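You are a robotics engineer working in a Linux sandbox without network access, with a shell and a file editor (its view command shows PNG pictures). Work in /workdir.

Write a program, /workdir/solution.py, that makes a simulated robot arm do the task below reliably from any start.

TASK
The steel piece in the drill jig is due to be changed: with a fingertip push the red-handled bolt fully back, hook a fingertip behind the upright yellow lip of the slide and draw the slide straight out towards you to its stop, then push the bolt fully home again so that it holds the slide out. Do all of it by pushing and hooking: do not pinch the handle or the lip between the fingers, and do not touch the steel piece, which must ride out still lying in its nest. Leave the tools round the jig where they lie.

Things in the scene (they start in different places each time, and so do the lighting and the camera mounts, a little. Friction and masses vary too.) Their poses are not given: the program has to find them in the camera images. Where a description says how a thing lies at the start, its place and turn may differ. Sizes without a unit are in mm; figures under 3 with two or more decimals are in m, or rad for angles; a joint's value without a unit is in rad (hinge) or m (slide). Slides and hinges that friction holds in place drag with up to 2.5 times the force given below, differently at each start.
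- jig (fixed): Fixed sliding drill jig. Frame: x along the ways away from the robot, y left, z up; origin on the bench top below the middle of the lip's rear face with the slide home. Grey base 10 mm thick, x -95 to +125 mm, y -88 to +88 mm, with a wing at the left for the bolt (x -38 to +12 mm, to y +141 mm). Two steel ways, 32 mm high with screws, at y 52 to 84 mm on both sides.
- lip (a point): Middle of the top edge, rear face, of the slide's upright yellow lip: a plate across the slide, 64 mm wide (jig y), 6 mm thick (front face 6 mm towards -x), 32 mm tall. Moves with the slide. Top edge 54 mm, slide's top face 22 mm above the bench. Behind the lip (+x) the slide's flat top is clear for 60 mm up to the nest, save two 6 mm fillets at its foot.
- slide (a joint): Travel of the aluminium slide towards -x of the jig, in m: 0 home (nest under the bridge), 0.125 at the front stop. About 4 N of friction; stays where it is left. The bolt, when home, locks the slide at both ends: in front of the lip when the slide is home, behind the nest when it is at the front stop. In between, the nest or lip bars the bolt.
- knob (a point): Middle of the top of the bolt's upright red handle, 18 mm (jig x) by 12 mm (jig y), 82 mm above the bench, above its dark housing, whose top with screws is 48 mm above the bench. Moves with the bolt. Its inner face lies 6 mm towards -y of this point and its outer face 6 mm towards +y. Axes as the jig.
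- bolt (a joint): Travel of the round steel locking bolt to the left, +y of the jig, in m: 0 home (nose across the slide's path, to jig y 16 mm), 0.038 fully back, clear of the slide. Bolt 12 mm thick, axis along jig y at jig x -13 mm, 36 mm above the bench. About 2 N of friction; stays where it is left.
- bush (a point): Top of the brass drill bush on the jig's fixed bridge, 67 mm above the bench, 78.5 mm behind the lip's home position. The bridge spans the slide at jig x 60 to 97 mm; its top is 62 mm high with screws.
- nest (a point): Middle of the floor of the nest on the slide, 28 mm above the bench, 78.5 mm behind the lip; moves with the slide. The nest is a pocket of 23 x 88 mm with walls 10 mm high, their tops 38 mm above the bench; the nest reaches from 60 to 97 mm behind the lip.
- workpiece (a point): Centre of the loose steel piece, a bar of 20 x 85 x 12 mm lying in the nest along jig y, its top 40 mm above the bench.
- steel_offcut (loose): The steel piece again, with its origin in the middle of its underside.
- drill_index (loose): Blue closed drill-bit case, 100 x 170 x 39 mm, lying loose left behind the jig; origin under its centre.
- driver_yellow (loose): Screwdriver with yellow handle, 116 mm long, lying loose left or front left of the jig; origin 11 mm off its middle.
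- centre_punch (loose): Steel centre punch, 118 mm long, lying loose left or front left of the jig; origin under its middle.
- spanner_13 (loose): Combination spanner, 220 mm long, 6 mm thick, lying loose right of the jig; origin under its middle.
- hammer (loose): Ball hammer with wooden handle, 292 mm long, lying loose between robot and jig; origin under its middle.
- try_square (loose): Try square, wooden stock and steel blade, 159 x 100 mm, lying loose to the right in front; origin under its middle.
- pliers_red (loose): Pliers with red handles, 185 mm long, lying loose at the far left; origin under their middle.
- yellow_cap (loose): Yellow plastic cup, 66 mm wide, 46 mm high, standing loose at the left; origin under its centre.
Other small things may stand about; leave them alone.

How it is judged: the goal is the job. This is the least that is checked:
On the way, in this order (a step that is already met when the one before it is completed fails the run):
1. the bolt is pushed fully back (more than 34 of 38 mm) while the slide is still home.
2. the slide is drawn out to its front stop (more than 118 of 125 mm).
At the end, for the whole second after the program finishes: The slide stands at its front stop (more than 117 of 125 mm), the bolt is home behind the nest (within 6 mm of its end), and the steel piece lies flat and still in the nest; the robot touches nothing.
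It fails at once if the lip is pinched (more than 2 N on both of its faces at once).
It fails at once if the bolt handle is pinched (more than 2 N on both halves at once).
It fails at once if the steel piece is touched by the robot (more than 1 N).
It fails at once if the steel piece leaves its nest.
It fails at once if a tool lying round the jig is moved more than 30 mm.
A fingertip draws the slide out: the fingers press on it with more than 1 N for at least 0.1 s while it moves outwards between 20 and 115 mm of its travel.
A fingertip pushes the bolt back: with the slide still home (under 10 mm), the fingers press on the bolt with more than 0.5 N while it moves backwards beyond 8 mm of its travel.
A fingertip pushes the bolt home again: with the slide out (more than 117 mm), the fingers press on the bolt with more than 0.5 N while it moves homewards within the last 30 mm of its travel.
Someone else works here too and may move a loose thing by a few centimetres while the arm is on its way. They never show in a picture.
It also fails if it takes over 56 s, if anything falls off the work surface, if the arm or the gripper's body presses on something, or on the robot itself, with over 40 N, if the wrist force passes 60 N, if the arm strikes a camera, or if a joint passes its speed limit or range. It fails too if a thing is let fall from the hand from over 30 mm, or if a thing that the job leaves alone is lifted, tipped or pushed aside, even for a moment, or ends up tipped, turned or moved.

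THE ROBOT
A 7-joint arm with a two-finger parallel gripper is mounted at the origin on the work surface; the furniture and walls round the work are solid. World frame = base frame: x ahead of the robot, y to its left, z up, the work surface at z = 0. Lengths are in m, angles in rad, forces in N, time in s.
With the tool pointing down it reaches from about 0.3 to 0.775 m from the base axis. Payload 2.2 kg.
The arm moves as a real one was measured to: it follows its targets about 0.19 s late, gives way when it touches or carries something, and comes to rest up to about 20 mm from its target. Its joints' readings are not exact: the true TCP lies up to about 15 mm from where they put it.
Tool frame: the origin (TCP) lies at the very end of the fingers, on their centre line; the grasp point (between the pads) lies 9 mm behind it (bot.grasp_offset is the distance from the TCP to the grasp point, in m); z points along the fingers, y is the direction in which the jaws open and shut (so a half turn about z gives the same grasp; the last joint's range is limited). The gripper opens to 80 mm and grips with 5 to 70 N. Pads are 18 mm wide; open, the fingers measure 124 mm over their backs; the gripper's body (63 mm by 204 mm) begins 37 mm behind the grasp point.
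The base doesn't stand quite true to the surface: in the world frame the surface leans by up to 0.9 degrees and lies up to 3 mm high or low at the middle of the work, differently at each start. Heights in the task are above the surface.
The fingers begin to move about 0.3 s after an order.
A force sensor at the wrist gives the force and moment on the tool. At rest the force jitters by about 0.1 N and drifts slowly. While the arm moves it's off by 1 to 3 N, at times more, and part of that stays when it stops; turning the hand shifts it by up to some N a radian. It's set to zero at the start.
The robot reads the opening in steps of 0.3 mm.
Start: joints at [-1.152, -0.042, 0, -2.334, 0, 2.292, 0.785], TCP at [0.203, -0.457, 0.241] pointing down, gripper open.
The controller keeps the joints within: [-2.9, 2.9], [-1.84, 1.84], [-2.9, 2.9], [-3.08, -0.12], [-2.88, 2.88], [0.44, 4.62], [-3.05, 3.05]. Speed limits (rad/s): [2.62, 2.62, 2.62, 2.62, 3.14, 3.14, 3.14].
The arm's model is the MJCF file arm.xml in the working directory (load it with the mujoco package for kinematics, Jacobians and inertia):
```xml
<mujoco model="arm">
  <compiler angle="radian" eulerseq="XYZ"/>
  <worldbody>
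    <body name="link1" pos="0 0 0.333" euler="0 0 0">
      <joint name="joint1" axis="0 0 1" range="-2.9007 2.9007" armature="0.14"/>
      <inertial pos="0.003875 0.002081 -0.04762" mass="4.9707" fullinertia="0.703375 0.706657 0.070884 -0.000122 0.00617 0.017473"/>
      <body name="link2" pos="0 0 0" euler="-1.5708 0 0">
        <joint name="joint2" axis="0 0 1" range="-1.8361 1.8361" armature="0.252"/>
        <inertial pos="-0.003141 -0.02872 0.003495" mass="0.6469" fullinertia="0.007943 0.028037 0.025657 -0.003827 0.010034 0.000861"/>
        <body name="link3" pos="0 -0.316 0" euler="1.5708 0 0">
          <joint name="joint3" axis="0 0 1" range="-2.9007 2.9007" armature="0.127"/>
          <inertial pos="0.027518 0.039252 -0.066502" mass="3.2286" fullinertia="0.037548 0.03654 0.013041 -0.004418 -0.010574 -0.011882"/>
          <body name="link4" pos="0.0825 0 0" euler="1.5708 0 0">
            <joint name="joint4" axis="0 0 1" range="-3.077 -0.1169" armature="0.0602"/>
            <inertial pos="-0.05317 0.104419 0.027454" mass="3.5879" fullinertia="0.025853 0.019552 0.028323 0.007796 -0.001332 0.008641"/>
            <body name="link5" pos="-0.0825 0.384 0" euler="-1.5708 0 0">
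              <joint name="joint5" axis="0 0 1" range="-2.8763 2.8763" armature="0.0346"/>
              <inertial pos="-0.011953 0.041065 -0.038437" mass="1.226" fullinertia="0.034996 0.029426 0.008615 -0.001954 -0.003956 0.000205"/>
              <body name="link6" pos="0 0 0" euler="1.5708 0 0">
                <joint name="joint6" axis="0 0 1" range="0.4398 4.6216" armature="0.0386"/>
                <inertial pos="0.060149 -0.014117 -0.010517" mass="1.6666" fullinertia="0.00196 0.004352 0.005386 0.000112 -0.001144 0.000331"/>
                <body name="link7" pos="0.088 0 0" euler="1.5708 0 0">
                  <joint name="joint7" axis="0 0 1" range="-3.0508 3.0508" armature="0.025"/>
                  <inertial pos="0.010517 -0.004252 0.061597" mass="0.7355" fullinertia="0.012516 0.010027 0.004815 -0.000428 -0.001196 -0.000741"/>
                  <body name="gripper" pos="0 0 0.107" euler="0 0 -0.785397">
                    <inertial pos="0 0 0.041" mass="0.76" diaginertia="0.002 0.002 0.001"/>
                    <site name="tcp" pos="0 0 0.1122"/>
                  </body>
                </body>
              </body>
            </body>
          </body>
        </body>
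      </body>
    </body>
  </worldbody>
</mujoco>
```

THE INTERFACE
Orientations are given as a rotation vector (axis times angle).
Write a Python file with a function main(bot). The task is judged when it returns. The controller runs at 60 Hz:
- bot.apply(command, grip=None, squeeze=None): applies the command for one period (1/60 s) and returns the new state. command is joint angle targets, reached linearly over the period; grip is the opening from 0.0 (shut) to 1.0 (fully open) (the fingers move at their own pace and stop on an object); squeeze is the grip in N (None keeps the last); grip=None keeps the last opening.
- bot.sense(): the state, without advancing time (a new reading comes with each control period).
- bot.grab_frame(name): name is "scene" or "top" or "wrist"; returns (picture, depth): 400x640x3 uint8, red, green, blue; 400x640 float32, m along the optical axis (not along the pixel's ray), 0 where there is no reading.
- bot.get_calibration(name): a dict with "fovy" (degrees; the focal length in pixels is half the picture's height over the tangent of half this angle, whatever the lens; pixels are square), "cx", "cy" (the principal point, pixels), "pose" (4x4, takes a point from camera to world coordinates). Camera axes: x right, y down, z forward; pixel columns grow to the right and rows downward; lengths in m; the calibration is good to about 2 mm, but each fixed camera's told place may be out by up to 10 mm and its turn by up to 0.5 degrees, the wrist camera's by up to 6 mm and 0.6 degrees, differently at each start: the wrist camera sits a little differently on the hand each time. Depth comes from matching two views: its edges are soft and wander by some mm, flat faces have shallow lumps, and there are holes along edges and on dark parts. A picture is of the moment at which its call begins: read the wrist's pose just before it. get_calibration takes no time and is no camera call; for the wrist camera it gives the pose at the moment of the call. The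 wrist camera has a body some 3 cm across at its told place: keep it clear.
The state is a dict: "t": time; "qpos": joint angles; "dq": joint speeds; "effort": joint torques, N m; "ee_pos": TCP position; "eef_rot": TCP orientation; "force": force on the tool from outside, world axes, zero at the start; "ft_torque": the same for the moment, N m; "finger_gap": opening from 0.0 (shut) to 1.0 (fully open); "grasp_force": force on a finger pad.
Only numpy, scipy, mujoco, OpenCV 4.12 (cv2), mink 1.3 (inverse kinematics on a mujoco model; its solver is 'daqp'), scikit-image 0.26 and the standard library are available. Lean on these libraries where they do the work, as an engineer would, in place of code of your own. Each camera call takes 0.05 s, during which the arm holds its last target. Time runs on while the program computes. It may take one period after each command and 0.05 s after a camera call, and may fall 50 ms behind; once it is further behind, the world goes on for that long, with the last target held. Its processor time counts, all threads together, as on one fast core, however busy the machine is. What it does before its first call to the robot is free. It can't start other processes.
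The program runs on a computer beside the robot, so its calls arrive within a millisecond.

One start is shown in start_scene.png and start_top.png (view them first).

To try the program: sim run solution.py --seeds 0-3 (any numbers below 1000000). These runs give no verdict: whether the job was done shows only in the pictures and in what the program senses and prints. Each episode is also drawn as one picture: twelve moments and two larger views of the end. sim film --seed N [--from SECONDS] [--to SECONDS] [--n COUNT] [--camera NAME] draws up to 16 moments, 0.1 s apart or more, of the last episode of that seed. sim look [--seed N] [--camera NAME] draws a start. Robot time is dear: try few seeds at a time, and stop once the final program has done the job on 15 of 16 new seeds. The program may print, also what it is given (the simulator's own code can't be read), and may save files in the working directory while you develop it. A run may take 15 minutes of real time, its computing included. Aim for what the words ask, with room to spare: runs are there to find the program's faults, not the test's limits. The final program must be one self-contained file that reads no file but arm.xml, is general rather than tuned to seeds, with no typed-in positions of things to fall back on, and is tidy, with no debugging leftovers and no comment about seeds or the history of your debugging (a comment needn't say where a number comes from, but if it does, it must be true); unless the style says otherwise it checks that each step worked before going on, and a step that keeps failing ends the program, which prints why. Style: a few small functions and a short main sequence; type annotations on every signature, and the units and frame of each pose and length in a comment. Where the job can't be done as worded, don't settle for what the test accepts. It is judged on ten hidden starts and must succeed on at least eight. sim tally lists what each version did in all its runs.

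View /workdir/start_scene.png

View /workdir/start_top.png

```bash
cd /workdir; ls -la; sim --help; nproc; python -V
```

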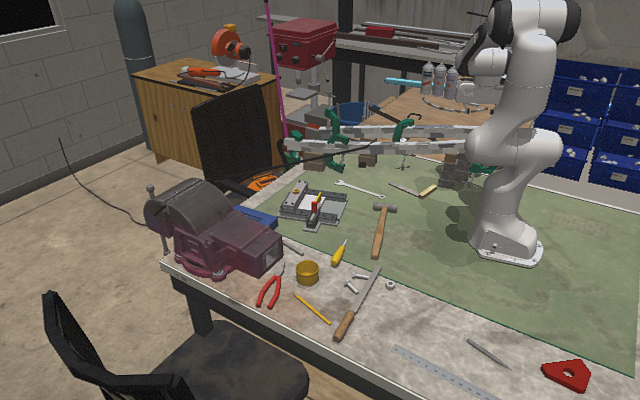

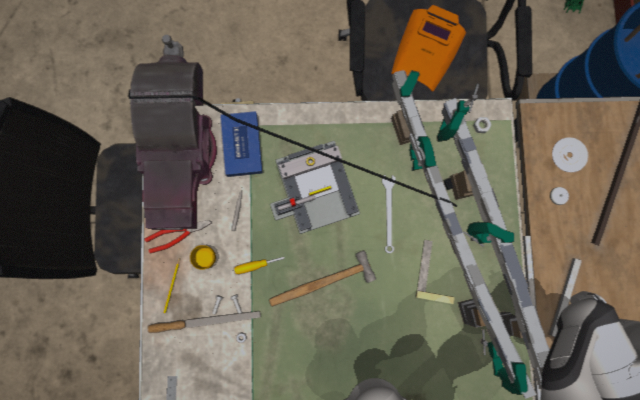

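```text
total 808
drwxr-xr-x  3 agent agent   4096 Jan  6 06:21 .
drwxr-xr-x 23 root  root    4096 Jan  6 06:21 ..
-rw-r--r--  1 agent agent   2538 Jan  1  1970 arm.xml
drwxr-xr-x  2 agent agent   4096 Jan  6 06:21 pics
-rw-r--r--  1 agent agent 451594 Jan  1  1970 start_scene.png
-rw-r--r--  1 agent agent 355791 Jan  1  1970 start_top.png
usage: sim [-h] {run,look,film,tally} ...

positional arguments:
  {run,look,film,tally}

options:
  -h, --help            show this help message and exit
4
Python 3.13.15
```

```bash
cd /workdir; sim run --help; sim look --help; sim film --help; ls pics; for s in 1 2 3 4; do sim look --seed $s --camera top; done; sim look --seed 1 --camera wrist
```

```text
usage: sim run [-h] [--seeds SEEDS] [--film] program

positional arguments:
  program

options:
  -h, --help     show this help message and exit
  --seeds SEEDS
  --film
usage: sim look [-h] [--seed SEED] [--camera CAMERA]

options:
  -h, --help       show this help message and exit
  --seed SEED
  --camera CAMERA
usage: sim film [-h] [--seed SEED] [--from START] [--to STOP] [--n N]
                [--camera CAMERA]

options:
  -h, --help       show this help message and exit
  --seed SEED
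  --from START
  --to STOP
  --n N
  --camera CAMERA
picture: /workdir/pics/look_1.png
picture: /workdir/pics/look_2.png
picture: /workdir/pics/look_3.png
picture: /workdir/pics/look_4.png
picture: /workdir/pics/look_5.png
```

```bash
cd /workdir; python -c "
import cv2,numpy as np
ims=[cv2.imread(f'pics/look_{i}.png') for i in range(1,6)]
print([i.shape for i in ims])
cv2.imwrite('m.png',np.vstack([np.hstack(ims[:2]),np.hstack(ims[2:4])]))
"
```

View /workdir/m.png

View /workdir/pics/look_5.png

```text
[(400, 640, 3), (400, 640, 3), (400, 640, 3), (400, 640, 3), (400, 640, 3)]
```

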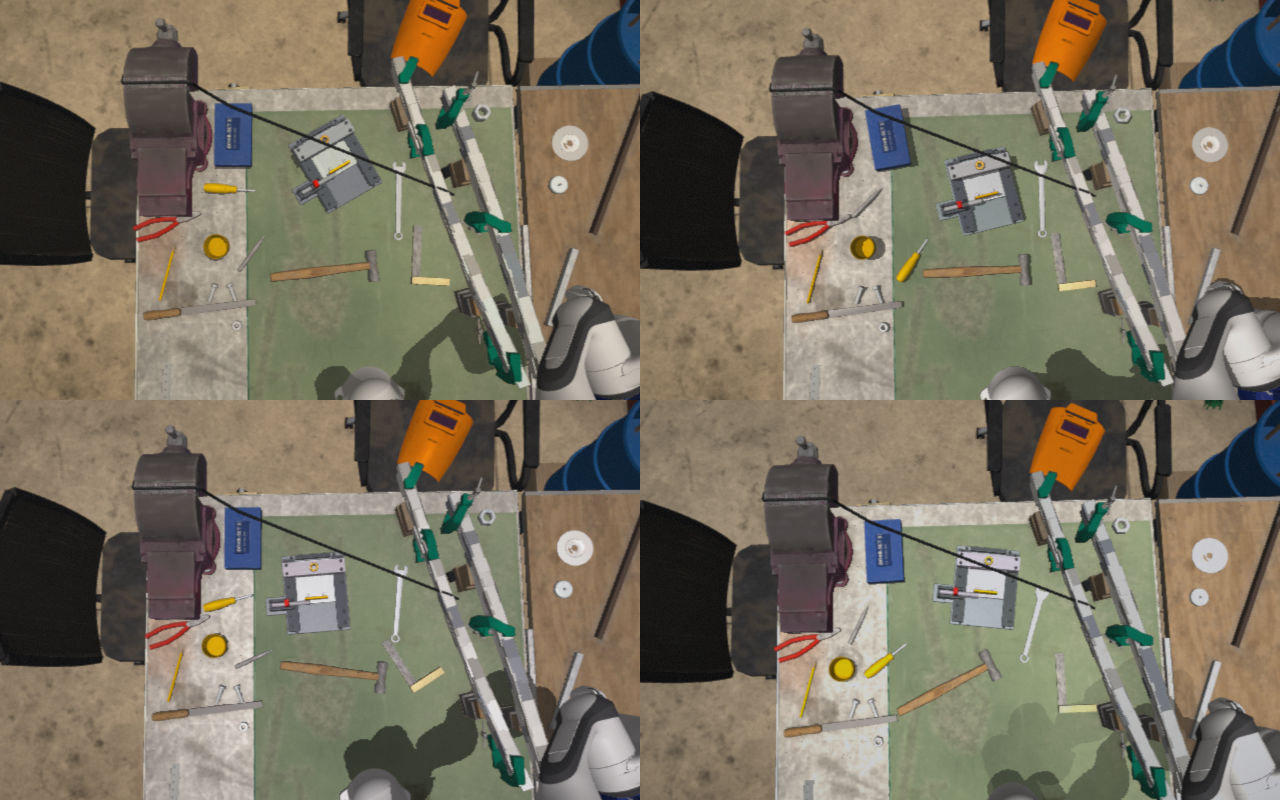

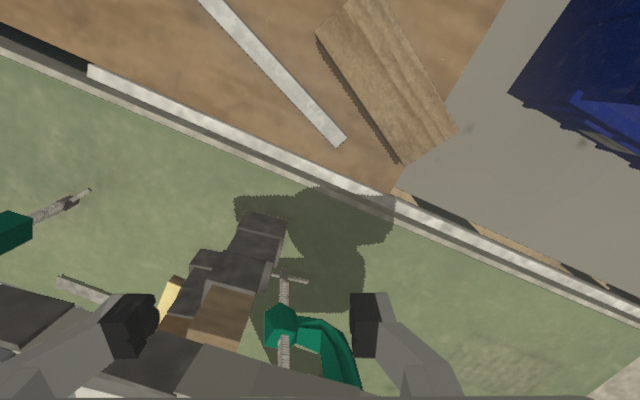

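```bash
cd /workdir; mkdir -p d; cat > cap.py <<'E'
import numpy as np, pickle
def main(bot):
    s=bot.sense(); print(s, bot.grasp_offset)
    out={'s':s}
    for n in ('scene','top','wrist'):
        c=bot.get_calibration(n); print(n,c)
        out[n]=(c,)+tuple(bot.grab_frame(n))
    pickle.dump(out,open('d/cap.pkl','wb'))
E
sim run cap.py --seeds 1; ls d
cat > v.py <<'E'
import numpy as np,pickle,cv2
def cloud(c,d):
    f=200/np.tan(np.radians(c['fovy'])/2)
    v,u=np.mgrid[:400,:640]
    p=np.stack([(u-c['cx'])/f*d,(v-c['cy'])/f*d,d],-1)
    T=np.array(c['pose']);return p@T[:3,:3].T+T[:3,3]
if __name__=='__main__':
    o=pickle.load(open('d/cap.pkl','rb'))
    r=[]
    for n in('top','scene'):
        c,im,d=o[n];P=cloud(c,d)
        z=cv2.applyColorMap(np.clip(P[...,2]/0.4*255,0,255).astype('uint8'),cv2.COLORMAP_TURBO);z[d==0]=0
        r.append(np.hstack([im[...,::-1],z]))
    cv2.imwrite('m.png',np.vstack(r))
E
python v.py
```

View /workdir/m.png

```text
seed 1: ran (1.45 s)
  peaks (forces smoothed over 0.04 s; joint_speed as a share of its limit): {'wrist_N': 0.03, 'joint_speed': 0.0}
  printed:
    {'t': 0.0, 'qpos': array([-1.15209727e+00, -3.52079562e-02,  1.02942121e-04, -2.33369670e+00,
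            3.25789573e-06,  2.29256258e+00,  7.85393435e-01]), 'dq': array([-0.00332103,  0.00013897,  0.00429083,  0.00379181,  0.00238307,
            0.00280094,  0.00175944]), 'effort': array([ 3.12183539e-01, -2.76806255e+01,  3.05212187e-01,  2.11625208e+01,
            4.69945002e-01,  2.42492684e+00, -2.62232265e-02]), 'ee_pos': array([ 0.2031854 , -0.45645656,  0.2381773 ]), 'eef_rot': array([-2.63198224,  1.70937086,  0.00779979]), 'force': array([0., 0., 0.]), 'ft_torque': array([ 0.00308154, -0.00705043,  0.00208594]), 'grasp_force': 0.0, 'finger_gap': 0.9986086956521739} 0.0088
    scene {'fovy': 48.903415366821605, 'cx': 324.76925374946455, 'cy': 196.35405952436102, 'pose': array([[-0.83282253, -0.31141296,  0.4576337 , -0.13796854],
           [-0.55351609,  0.4608134 , -0.69373694,  1.2260023 ],
           [ 0.00515493, -0.83106737, -0.55614787,  0.89894817],
           [ 0.        ,  0.        ,  0.        ,  1.        ]])}
    top {'fovy': 43.39664222534154, 'cx': 306.9293416333029, 'cy': 202.57125702272896, 'pose': array([[-0.01906676, -0.99703732,  0.07451876,  0.40181802],
           [-0.99981248,  0.01876119, -0.00479847,  0.17592312],
           [ 0.0033862 , -0.07459627, -0.99720807,  1.37925053],
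           [ 0.        ,  0.        ,  0.        ,  1.        ]])}
    wrist {'fovy': 71.42938782830589, 'cx': 321.22701960815016, 'cy': 198.1933589540578, 'pose': array([[-9.13622373e-01, -3.75864293e-01, -1.54984490e-01,
             2.14571899e-01],
           [-4.06563823e-01,  8.44758541e-01,  3.47978255e-01,
            -5.41806451e-01],
           [ 1.31871025e-04,  3.80931806e-01, -9.24603127e-01,
             3.30654308e-01],
           [ 0.00000000e+00,  0.00000000e+00,  0.00000000e+00,
             1.00000000e+00]])}
1 run
cap.pkl
```

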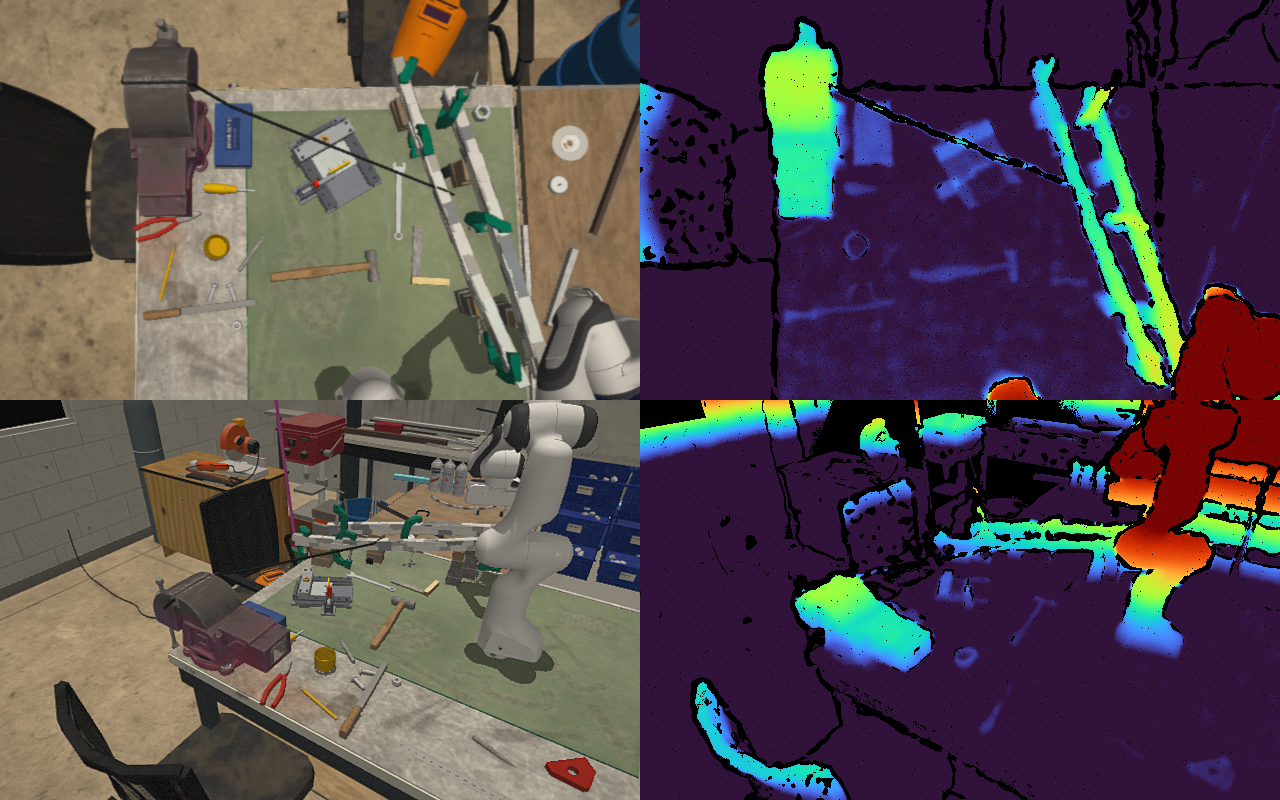

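```bash
cd /workdir; cat > a.py <<'E'
from v import *
from scipy.spatial.transform import Rotation as R
o=pickle.load(open('d/cap.pkl','rb'))
c,im,d=o['top'];P=cloud(c,d)
for u in range(200,460,15):
    v0=int(86+(u-195)*107/260); v=v0-5+np.argmin(im[v0-5:v0+6,u].sum(1))
    print(u,v,P[v,u].round(3),d[v-2:v+3,u].round(2))
for n,(u,v) in dict(knob=(316,184),lip=(340,167),f1=(430,170),f2=(500,340),f3=(530,330),cl=(485,221),vice=(170,70),v2=(170,200)).items(): print(n,P[v,u].round(3))
m=(d>0)&(P[...,0]>0.1)&(P[...,0]<.9)&(P[...,1]>-.45)&(P[...,1]<0)&(P[...,2]<.32)
for x in np.arange(.1,.9,.05):
    k=m&(abs(P[...,0]-x)<.025)&(P[...,2]>.08)
    if k.any(): print(round(x,2),P[k][:,1].max().round(3),P[k][:,2].max().round(3))
s=o['s'];T=np.eye(4);T[:3,:3]=R.from_rotvec(s['eef_rot']).as_matrix();T[:3,3]=s['ee_pos']
print(T.round(3));print((np.linalg.inv(T)@o['wrist'][0]['pose']).round(4))
a=cv2.resize(o['scene'][1][100:260,180:420,::-1],None,fx=4,fy=4,interpolation=cv2.INTER_CUBIC)
b=cv2.resize(im[70:230,220:460,::-1],None,fx=4,fy=4,interpolation=cv2.INTER_CUBIC)
cv2.imwrite('m.png',np.vstack([a,b]))
E
python a.py
```

View /workdir/m.png

```text
200 88 [0.402 0.176 1.379] [0. 0. 0. 0. 0.]
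215 97 [0.402 0.176 1.379] [0. 0. 0. 0. 0.]
230 105 [0.402 0.176 1.379] [0. 0. 0. 0. 0.]
245 111 [0.402 0.176 1.379] [0. 0. 0. 0. 0.]
260 117 [0.402 0.176 1.379] [0. 0. 0. 0. 0.]
275 123 [0.402 0.176 1.379] [1.35 0.   0.   0.   0.  ]
290 130 [0.402 0.176 1.379] [0. 0. 0. 0. 0.]
305 136 [0.402 0.176 1.379] [0. 0. 0. 0. 0.]
320 142 [0.648 0.134 0.124] [1.27 1.27 1.27 0.   1.3 ]
335 148 [0.402 0.176 1.379] [0.   0.   0.   0.   1.36]
350 153 [0.402 0.176 1.379] [1.36 0.   0.   0.   0.  ]
365 159 [0.606 0.019 0.105] [0.   0.   1.29 1.28 0.  ]
380 165 [0.402 0.176 1.379] [0. 0. 0. 0. 0.]
395 171 [0.402 0.176 1.379] [0. 0. 0. 0. 0.]
410 177 [0.402 0.176 1.379] [0. 0. 0. 0. 0.]
425 183 [ 0.543 -0.135  0.094] [0.   1.29 1.29 1.32 1.35]
440 188 [ 0.524 -0.16   0.141] [1.24 1.25 1.25 1.24 1.25]
455 188 [ 0.536 -0.236  0.014] [1.37 1.37 1.37 1.38 1.38]
knob [0.548 0.145 0.068]
lip [0.598 0.078 0.03 ]
f1 [ 0.57  -0.138  0.138]
f2 [ 0.164 -0.269  0.2  ]
f3 [ 0.189 -0.331  0.22 ]
cl [ 0.439 -0.247  0.201]
vice [0.813 0.491 0.205]
v2 [0.507 0.508 0.141]
0.1 -0.27 0.27
0.15 -0.259 0.282
0.2 -0.23 0.231
0.25 -0.22 0.317
0.3 -0.204 0.32
0.35 -0.192 0.209
0.4 -0.17 0.217
0.45 -0.167 0.218
0.5 -0.154 0.186
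0.55 -0.075 0.182
0.6 -0.028 0.172
0.65 -0.107 0.165
0.7 -0.094 0.219
0.75 -0.075 0.254
0.8 -0.068 0.138
0.85 -0.064 0.139
[[ 0.407 -0.914 -0.002  0.203]
 [-0.914 -0.407  0.005 -0.456]
 [-0.006  0.    -1.     0.238]
 [ 0.     0.     0.     1.   ]]
[[-1.000e-04 -9.268e-01 -3.754e-01  8.210e-02]
 [ 1.000e+00 -2.000e-04  1.000e-04  2.430e-02]
 [-1.000e-04 -3.754e-01  9.268e-01 -9.300e-02]
 [ 0.000e+00  0.000e+00  0.000e+00  1.000e+00]]
```

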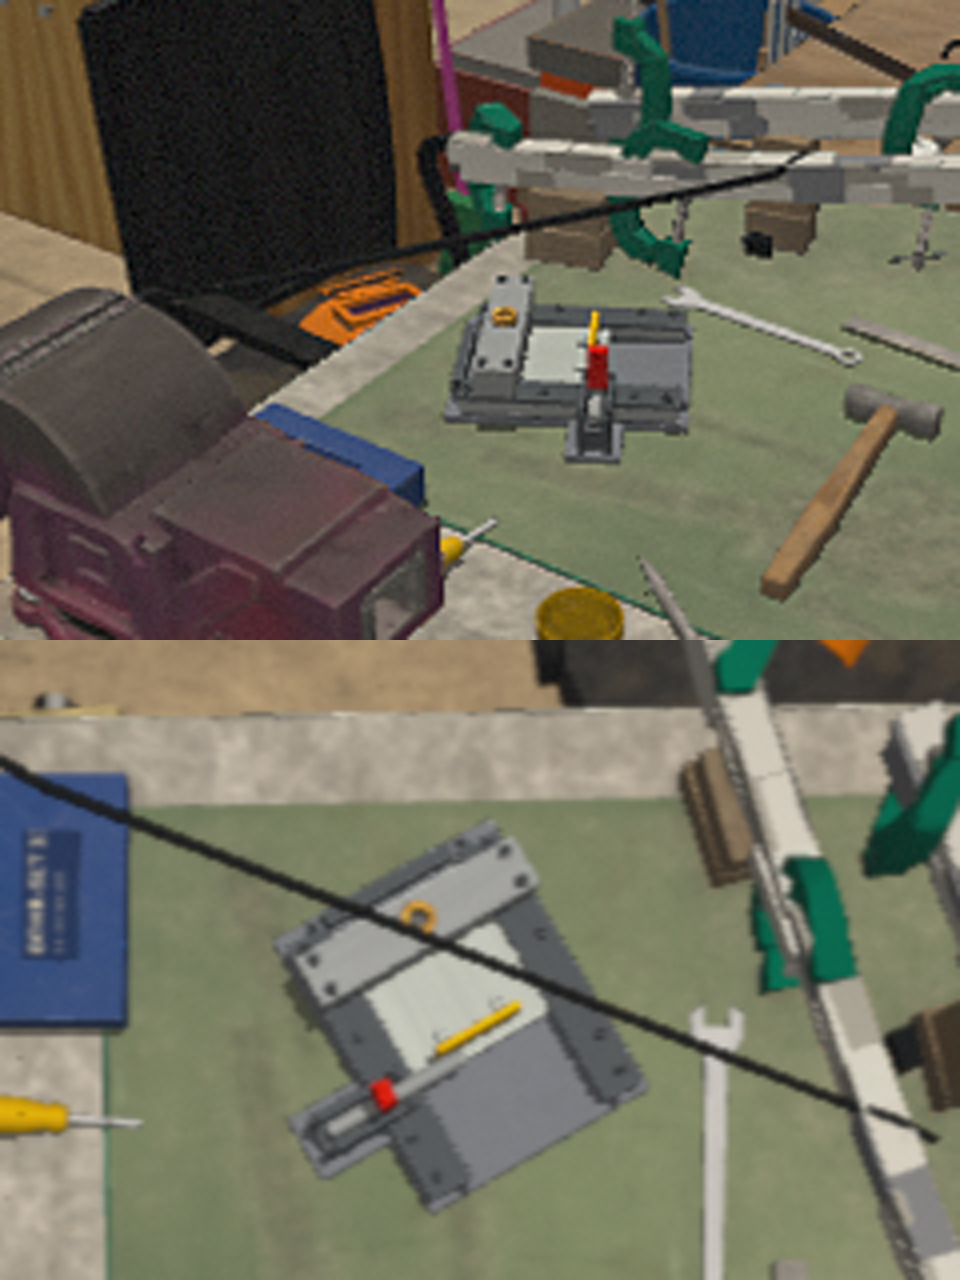

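```bash
cd /workdir; cat > cap2.py <<'E'
import numpy as np, pickle, mujoco, mink
from scipy.spatial.transform import Rotation as R, Slerp
model=mujoco.MjModel.from_xml_path('arm.xml')
def rot(yaw,lean):
    return R.from_euler('z',yaw)*R.from_euler('y',-lean)*R.from_euler('y',np.pi)
def main(bot):
    s=bot.sense(); cfg=mink.Configuration(model); cfg.update(s['qpos'])
    ft=mink.FrameTask('tcp','site',1.0,0.5); pt=mink.PostureTask(model,0.01); pt.set_target(np.array([0,0,0,-2.2,0,2.3,-1.5]))
    lim=[mink.ConfigurationLimit(model)]
    log=[];shots=[]
    def ik(p,r,n=2):
        ft.set_target(mink.SE3.from_rotation_and_translation(mink.SO3.from_matrix(r.as_matrix()),np.array(p,float)))
        for _ in range(n): cfg.integrate_inplace(mink.solve_ik(cfg,[ft],1.0,'daqp',1e-4,limits=lim),1.0)
        return cfg.q.copy()
    cur=[s['ee_pos'],R.from_rotvec(s['eef_rot'])]
    def move(p,r,T,hold=0.):
        p=np.array(p);p0,r0=cur;sl=Slerp([0,1],R.concatenate([r0,r]));n=int(T*60)
        for i in range(1,n+1+int(hold*60)):
            u=min(i/n,1);u=u*u*(3-2*u);pp=p0+(p-p0)*u;q=ik(pp,sl(u));s=bot.apply(q,grip=0.0 if len(log)>60 else None);log.append((pp,q,s))
        cur[:]=p,r
        print(round(s['t'],2),(s['ee_pos']-p).round(4),(s['qpos']-q).round(4),q.round(2),s['force'].round(1))
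    def shot():
        s=bot.sense();c=bot.get_calibration('wrist');shots.append((s,c)+tuple(bot.grab_frame('wrist')))
    move(s['ee_pos']+[0,0,.15],cur[1],1.2)
    move([.42,-.1,.39],rot(-1.9,0),2.)
    move([.48,.1,.30],rot(-.35,0),2,1);shot()
    move([.50,.1,.20],rot(-.35,0),1,1);shot()
    move([.50,.1,.15],rot(-.35,0.35),1,1);shot()
    move([.50,.1,.11],rot(0,0.35),1,1);shot()
    pickle.dump((log,shots),open('d/cap2.pkl','wb'))
E
sim run cap2.py --seeds 1
cat > a.py <<'E'
from v import *
log,sh=pickle.load(open('d/cap2.pkl','rb'));r=[]
for s,c,im,d in sh:
    P=cloud(c,d);z=cv2.applyColorMap(np.clip(P[...,2]/0.2*255,0,255).astype('uint8'),cv2.COLORMAP_TURBO);z[d==0]=0
    r.append(np.hstack([im[...,::-1],z]))
cv2.imwrite('m.png',np.vstack(r))
E
python a.py
```

View /workdir/m.png

```text
seed 1: ran (13.7 s)
  peaks (forces smoothed over 0.04 s; joint_speed as a share of its limit): {'wrist_N': 0.94, 'joint_speed': 0.42}
  printed:
    1.2 [ 0.0011 -0.0026 -0.0171] [ 0.      0.0107 -0.     -0.0347 -0.      0.0547  0.    ] [-1.15 -0.18  0.   -2.1   0.    1.91  0.79] [-0.   0.2  0.3]
    3.2 [-0.0099 -0.0085 -0.0058] [-0.0156 -0.0195 -0.0021 -0.0312 -0.013   0.0095  0.0683] [-0.47 -0.41  0.21 -2.3   0.09  1.9  -0.76] [ 0.2  4.1 -0.7]
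    6.2 [-0.0057 -0.0015 -0.0054] [-0.0043 -0.0012  0.0004 -0.0115  0.0124 -0.0085  0.0094] [-0.12 -0.16  0.32 -2.29  0.06  2.14 -1.84] [-3.   1.8  0.4]
    8.25 [-0.0027 -0.0005 -0.006 ] [ 0.0006  0.0139 -0.0046  0.0048  0.0182 -0.0139 -0.0291] [-0.12  0.06  0.32 -2.34 -0.03  2.39 -1.79] [-2.9  1.6  0.2]
    10.3 [-0.0005 -0.0024 -0.0049] [-0.0164  0.0127  0.0163  0.007   0.02   -0.0168 -0.0295] [-0.05  0.11  0.21 -2.52 -0.75  2.86 -1.15] [-3.3  1.9 -0.3]
    12.35 [-0.0052  0.0001 -0.0048] [ 0.0049  0.0015  0.0031 -0.0059  0.0128 -0.0187  0.0139] [-0.1   0.24  0.17 -2.51 -0.92  3.06 -1.39] [-3.1  1.  -0.4]
seed 1 drawn, picture: /workdir/pics/film_2_1.png
1 run
```

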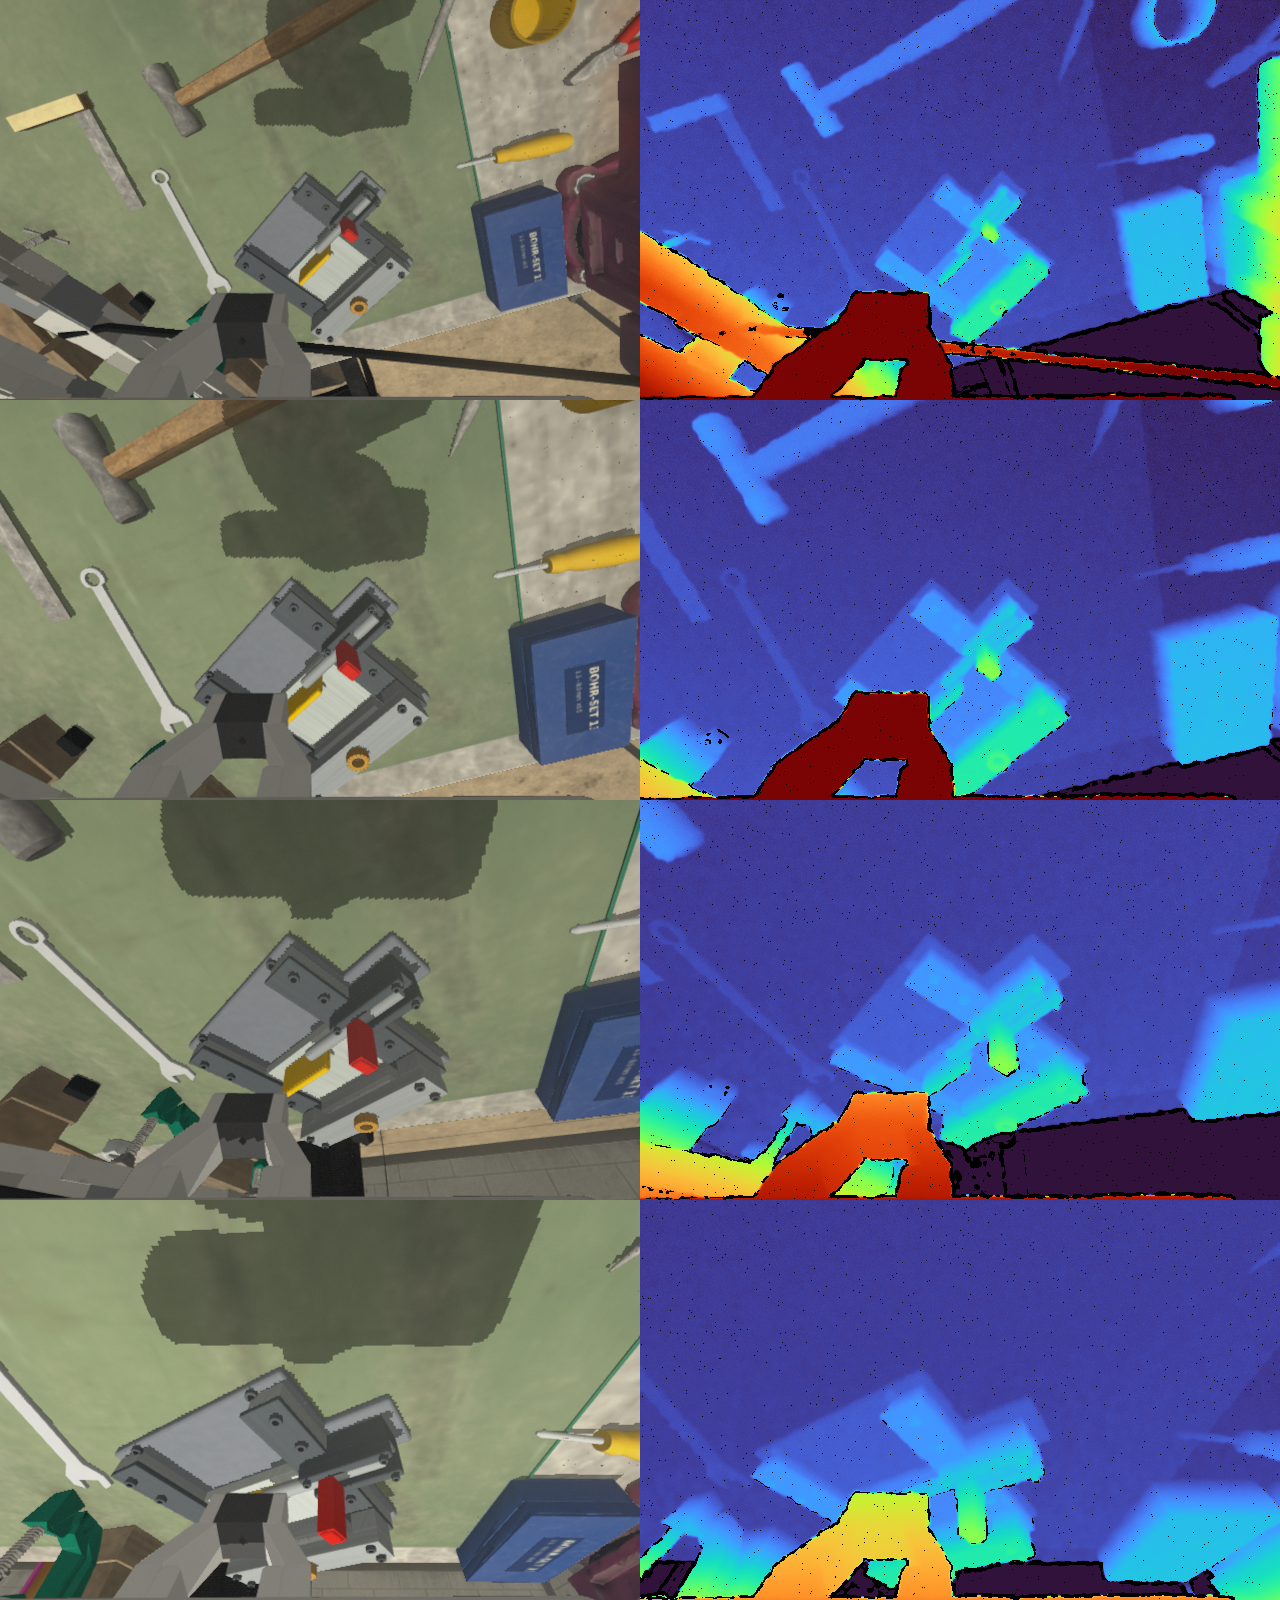

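```bash
cd /workdir; cat > a.py <<'E'
from v import *
from scipy.spatial.transform import Rotation as R
np.set_printoptions(suppress=True,precision=4,linewidth=200)
log,sh=pickle.load(open('d/cap2.pkl','rb'));r=[]
s,c,im,d=sh[0];P=cloud(c,d)
for u in list(range(110,190,20))+list(range(320,640,30)):
    v0=int(328+(u-110)*55/530);v=v0-6+np.argmin(cv2.blur(im,(3,3))[v0-6:v0+7,u].sum(1));print(u,v,P[v,u],d[v-2:v+3,u])
for s,c,im,d in sh:
    T=np.eye(4);T[:3,:3]=R.from_rotvec(s['eef_rot']).as_matrix();T[:3,3]=s['ee_pos']
    P=cloud(c,d);Q=(P-T[:3,3])@T[:3,:3]
    m=(d>0)&(np.abs(Q[...,0])<.03)&(Q[...,2]<.015)&(abs(Q[...,1])<.05)
    print((np.linalg.inv(T)@c['pose'])[:3,3])
    for z in np.arange(.004,-.05,-.004):
        k=m&(abs(Q[...,2]-z)<.002)
        if k.sum()>5: print(round(z,3),k.sum(),np.percentile(Q[k][:,0],[5,50,95]),np.percentile(Q[k][:,1],[1,50,99]))
    hsv=cv2.cvtColor(im,cv2.COLOR_RGB2HSV)
    red=((hsv[...,0]<6)|(hsv[...,0]>174))&(hsv[...,1]>170)&(d>0)&(np.linalg.norm(P[...,:2]-[.548,.145],axis=-1)<.04)
    q=P[red];print('red',len(q),np.percentile(q,[2,50,98],axis=0))
cv2.imwrite('m.png',np.vstack([cv2.resize(sh[k][2][y:y+200,150:470,::-1],None,fx=4,fy=4,interpolation=cv2.INTER_CUBIC) for k,y in ((1,170),(2,160))]))
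E
python a.py
```

View /workdir/m.png

View /workdir/pics/film_2_1.png

```text
110 325 [ 0.5475 -0.1538  0.1526] [0.309  0.3081 0.3066 0.3048 0.    ]
130 327 [ 0.5574 -0.134   0.1534] [0.3251 0.3123 0.3066 0.3043 0.3037]
150 330 [ 0.5658 -0.1105  0.1581] [0.3107 0.3023 0.3019 0.3009 0.3009]
170 332 [0.4085 0.1503 0.3893] [0. 0. 0. 0. 0.]
320 346 [0.4085 0.1503 0.3893] [0.     0.     0.     0.     0.2827]
350 349 [0.646  0.0891 0.1798] [0.     0.2959 0.2824 0.2808 0.    ]
380 353 [0.6569 0.1166 0.1842] [0.2837 0.2803 0.2783 0.2772 0.2783]
410 356 [0.6718 0.1435 0.1841] [0.5247 0.3183 0.2798 0.2767 0.2738]
440 359 [0.6779 0.1701 0.1907] [0.2853 0.2759 0.2723 0.2715 0.2711]
470 362 [0.6937 0.1969 0.1899] [0.     0.     0.2748 0.2714 0.2689]
500 365 [0.6998 0.2217 0.1957] [0.2783 0.2691 0.2681 0.267  0.2677]
530 367 [0.7098 0.2473 0.1977] [0.2778 0.2684 0.2662 0.2655 0.2639]
560 371 [0.7208 0.2717 0.2007] [0.274  0.2658 0.2639 0.2617 0.2608]
590 374 [0.7298 0.2956 0.2039] [0.3033 0.266  0.2609 0.259  0.2595]
620 375 [0.7526 0.3276 0.1976] [0.     0.     0.2701 0.2595 0.2582]
[ 0.0821  0.0243 -0.093 ]
0.004 19 [-0.0135 -0.0028 -0.0008] [-0.0247 -0.0114  0.009 ]
0.0 27 [-0.0074  0.0003  0.0024] [-0.0241  0.0019  0.0096]
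-0.004 99 [-0.0084  0.004   0.0054] [-0.0255 -0.0048  0.0104]
-0.008 499 [-0.      0.0059  0.0067] [-0.0217 -0.0029  0.0121]
-0.012 624 [-0.0011  0.0061  0.0069] [-0.0219 -0.003   0.0106]
-0.016 731 [-0.0141  0.0061  0.0069] [-0.0252 -0.0036  0.0109]
-0.02 2347 [-0.0096  0.0005  0.0067] [-0.0191 -0.0047  0.0108]
-0.024 980 [-0.0102  0.003   0.0072] [-0.0308 -0.0138  0.0171]
-0.028 1171 [-0.0101  0.0039  0.0078] [-0.028  -0.0161  0.0173]
-0.032 1158 [-0.0095  0.0058  0.008 ] [-0.0342 -0.0182  0.0202]
-0.036 884 [-0.0022  0.0075  0.0085] [-0.034  -0.0177  0.0209]
-0.04 1499 [0.0012 0.0077 0.0088] [-0.0329 -0.0154  0.0333]
-0.044 1525 [0.0045 0.0078 0.0089] [-0.0447 -0.0153  0.0305]
-0.048 611 [0.0087 0.0113 0.0136] [-0.044   0.0058  0.0484]
red 109 [[0.5614 0.1162 0.0852]
 [0.5693 0.1243 0.0935]
 [0.58   0.1305 0.0953]]
[ 0.0821  0.0243 -0.093 ]
0.004 27 [-0.0232 -0.006  -0.0009] [-0.036   0.0083  0.0107]
0.0 42 [-0.021   0.0005  0.0026] [-0.0362  0.0016  0.0109]
-0.004 101 [-0.0072  0.0043  0.0056] [-0.0257 -0.0026  0.0103]
-0.008 494 [0.0004 0.0061 0.007 ] [-0.0221 -0.0043  0.0105]
-0.012 676 [-0.003   0.0061  0.007 ] [-0.0245 -0.003   0.0107]
-0.016 712 [-0.0133  0.0062  0.007 ] [-0.0233 -0.0035  0.0122]
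-0.02 2359 [-0.0097  0.0006  0.0068] [-0.0202 -0.0048  0.0113]
-0.024 965 [-0.0099  0.0031  0.0073] [-0.0287 -0.0137  0.0156]
-0.028 1162 [-0.0099  0.0041  0.0076] [-0.0265 -0.016   0.0188]
-0.032 1152 [-0.0096  0.0056  0.0081] [-0.03   -0.0182  0.0207]
-0.036 911 [-0.004   0.0075  0.0085] [-0.0319 -0.0176  0.0404]
-0.04 1530 [0.0011 0.0077 0.0088] [-0.0314 -0.0153  0.0272]
-0.044 1481 [0.0048 0.0079 0.0089] [-0.04   -0.0154  0.0353]
-0.048 644 [0.0086 0.0112 0.0136] [-0.0421  0.0042  0.048 ]
red 243 [[0.5605 0.1182 0.0851]
 [0.5676 0.1256 0.0924]
 [0.5808 0.1324 0.0944]]
[ 0.0821  0.0243 -0.093 ]
0.004 28 [-0.0236 -0.0042 -0.0011] [-0.0422 -0.0069  0.0091]
0.0 32 [-0.0208  0.0008  0.0024] [-0.0403 -0.0008  0.0112]
-0.004 112 [-0.017   0.0036  0.0055] [-0.0434 -0.0048  0.0114]
-0.008 518 [-0.0003  0.006   0.0068] [-0.0232 -0.0036  0.0104]
-0.012 626 [-0.0023  0.0061  0.007 ] [-0.0225 -0.0025  0.0105]
-0.016 735 [-0.0079  0.0061  0.007 ] [-0.0273 -0.0033  0.0111]
-0.02 2339 [-0.0097  0.0007  0.0067] [-0.0195 -0.0048  0.0104]
-0.024 950 [-0.0102  0.0031  0.0072] [-0.0309 -0.0137  0.0161]
-0.028 1190 [-0.0101  0.0037  0.0076] [-0.0294 -0.016   0.0173]
-0.032 1150 [-0.0093  0.0061  0.0081] [-0.032  -0.0182  0.0204]
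-0.036 903 [-0.0037  0.0074  0.0087] [-0.0349 -0.0179  0.026 ]
-0.04 1487 [0.0013 0.0077 0.0088] [-0.0299 -0.0155  0.0211]
-0.044 1512 [0.0051 0.0078 0.0089] [-0.0379 -0.0152  0.0287]
-0.048 624 [0.0087 0.0114 0.0136] [-0.0426  0.004   0.0472]
red 288 [[0.5566 0.122  0.0847]
 [0.5632 0.1298 0.0932]
 [0.5792 0.1366 0.0949]]
[ 0.082   0.0243 -0.093 ]
0.004 27 [-0.0245 -0.0031 -0.0012] [-0.0432  0.001   0.0093]
0.0 46 [-0.0175  0.0003  0.0025] [-0.0448 -0.0075  0.0096]
-0.004 107 [-0.0211  0.0041  0.0055] [-0.0388 -0.003   0.0102]
-0.008 518 [-0.0032  0.006   0.0067] [-0.0221 -0.0045  0.0131]
-0.012 621 [-0.0003  0.0061  0.0069] [-0.022  -0.0028  0.0107]
-0.016 744 [-0.0138  0.0062  0.007 ] [-0.0259 -0.0035  0.0148]
-0.02 2354 [-0.0099  0.0006  0.0067] [-0.0198 -0.0047  0.0113]
-0.024 1013 [-0.0102  0.0028  0.0072] [-0.0298 -0.0137  0.0185]
-0.028 1162 [-0.0106  0.0037  0.0077] [-0.0255 -0.016   0.0179]
-0.032 1145 [-0.0094  0.0057  0.008 ] [-0.0317 -0.0181  0.0267]
-0.036 897 [-0.0026  0.0073  0.0086] [-0.0337 -0.0177  0.0262]
-0.04 1490 [0.0011 0.0077 0.0087] [-0.0321 -0.0155  0.0208]
-0.044 1516 [0.0049 0.0078 0.0088] [-0.0404 -0.0153  0.0317]
-0.048 600 [0.0085 0.0113 0.0135] [-0.0419  0.0069  0.0487]
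red 1546 [[0.5557 0.1212 0.0566]
 [0.56   0.1293 0.0782]
 [0.5723 0.1377 0.094 ]]
```

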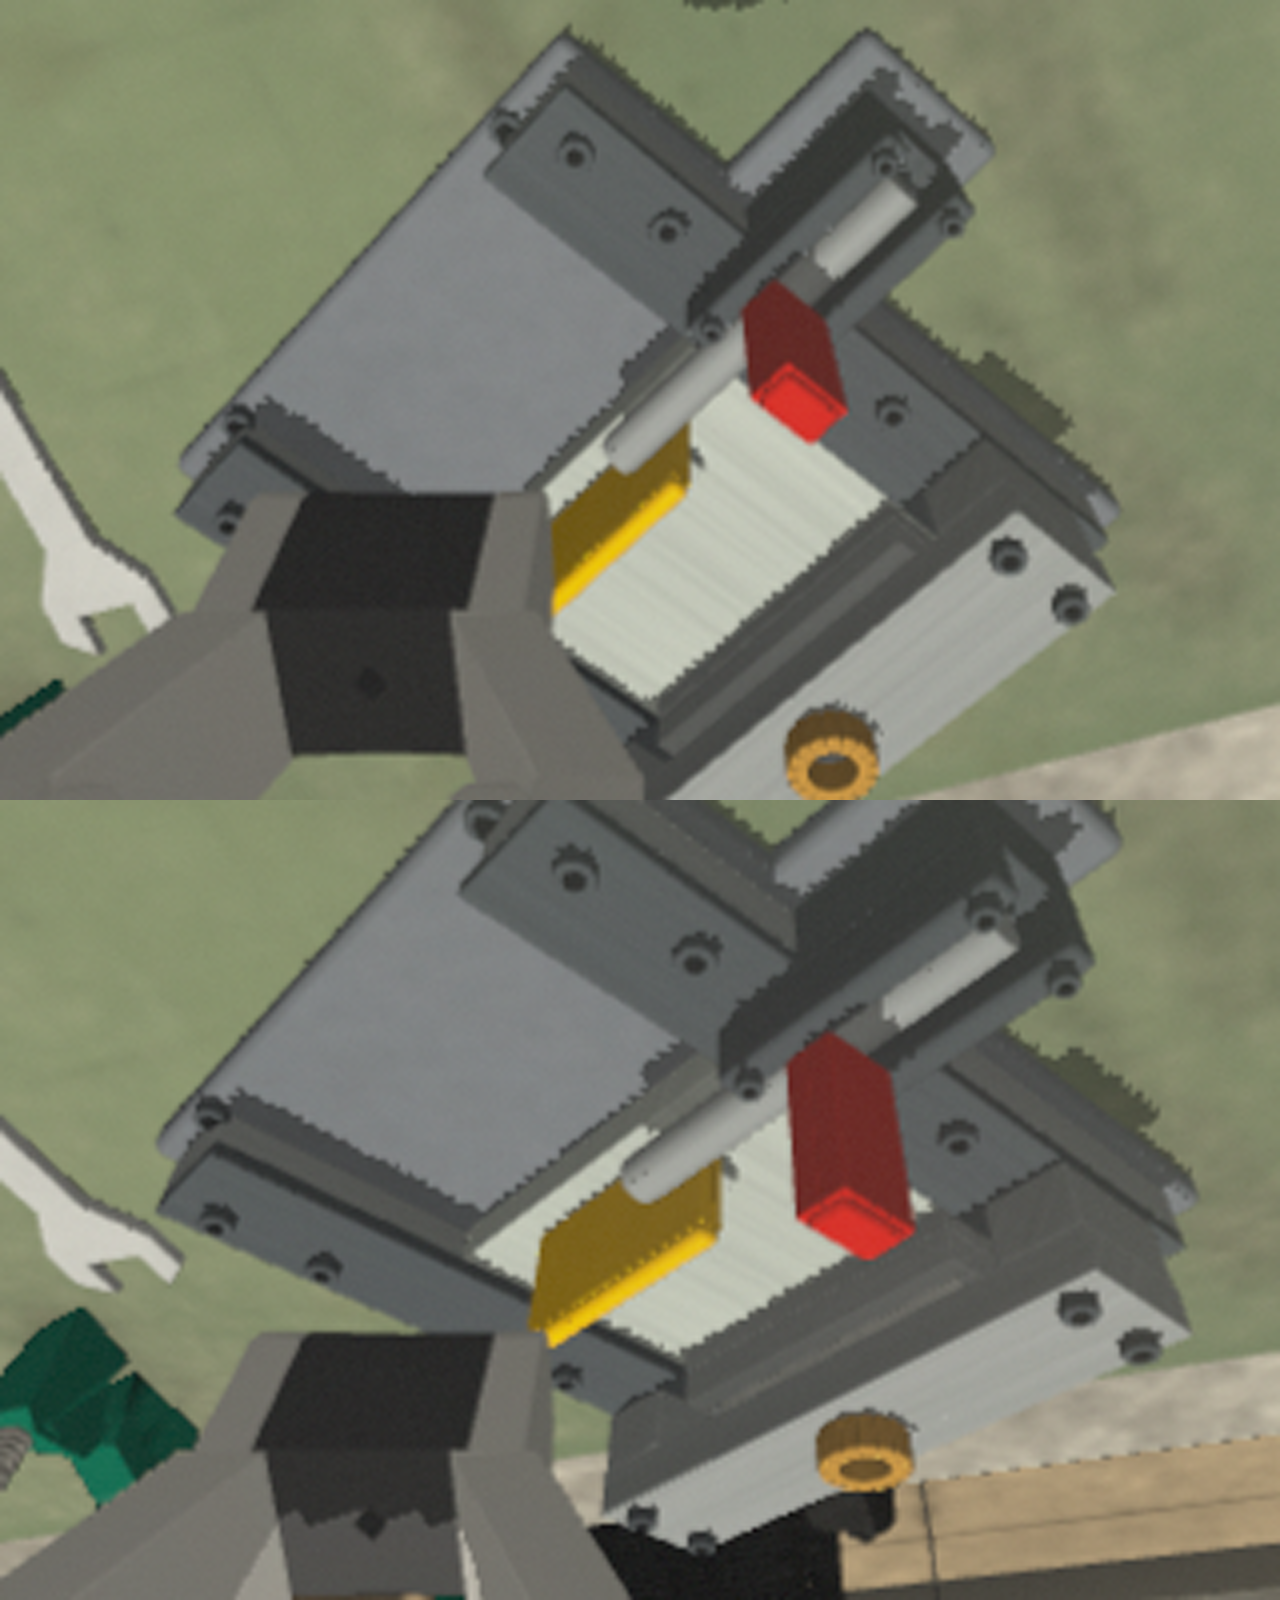

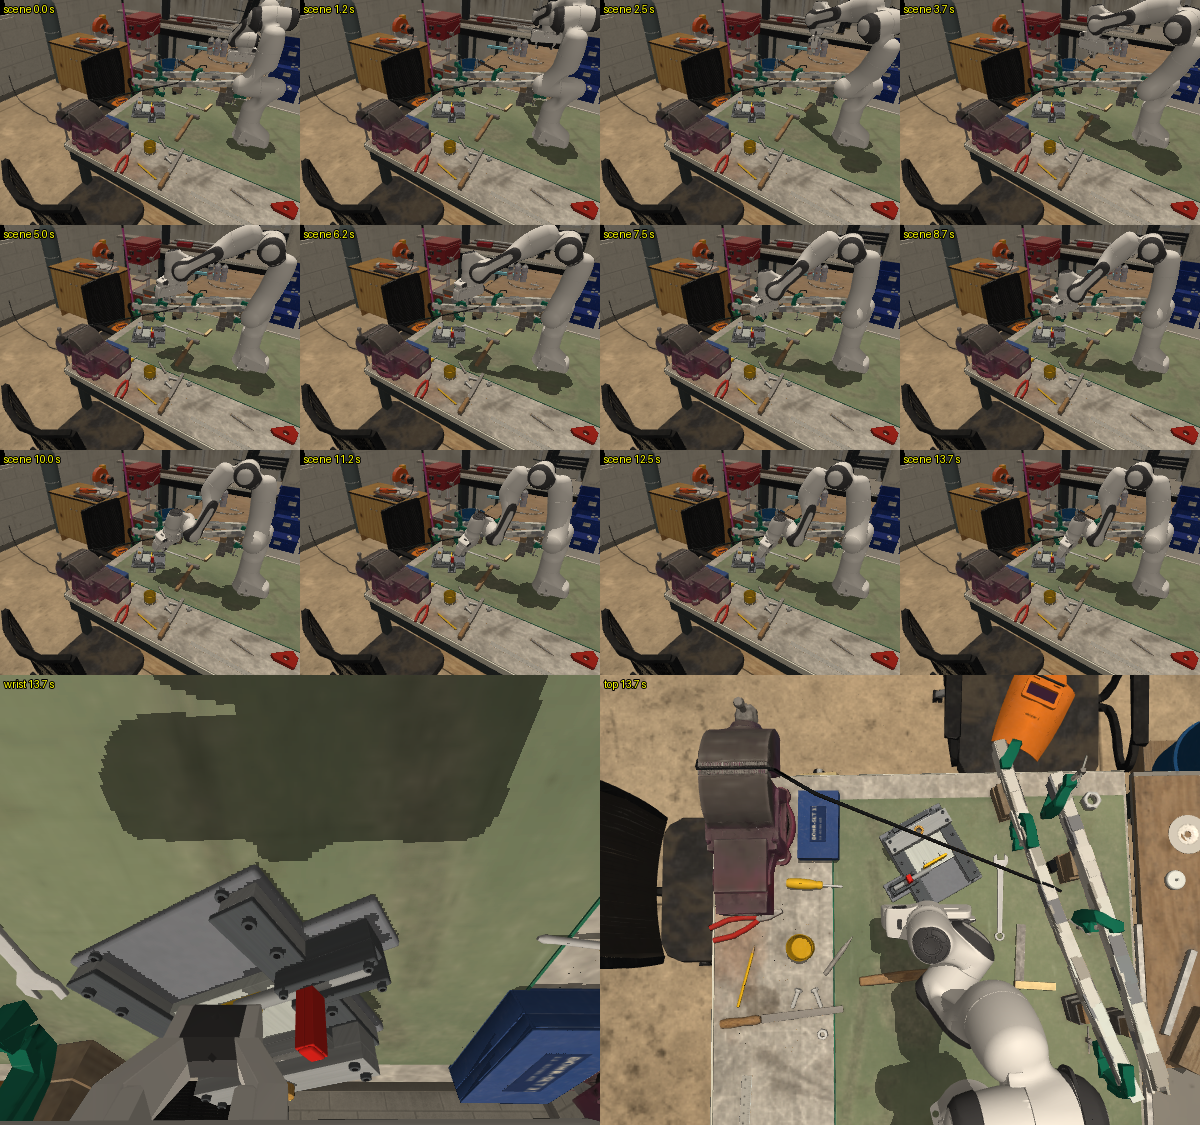

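```bash
cd /workdir; for s in $(seq 5 28); do sim look --seed $s --camera top | sed 's/picture: //'; done > looks.txt; python -c "
import cv2,numpy as np
ims=[cv2.imread(l.strip())[90:270,210:450] for l in open('looks.txt')]
cv2.imwrite('m.png',np.vstack([np.hstack(ims[i:i+6]) for i in range(0,24,6)]))
"
```

View /workdir/m.png

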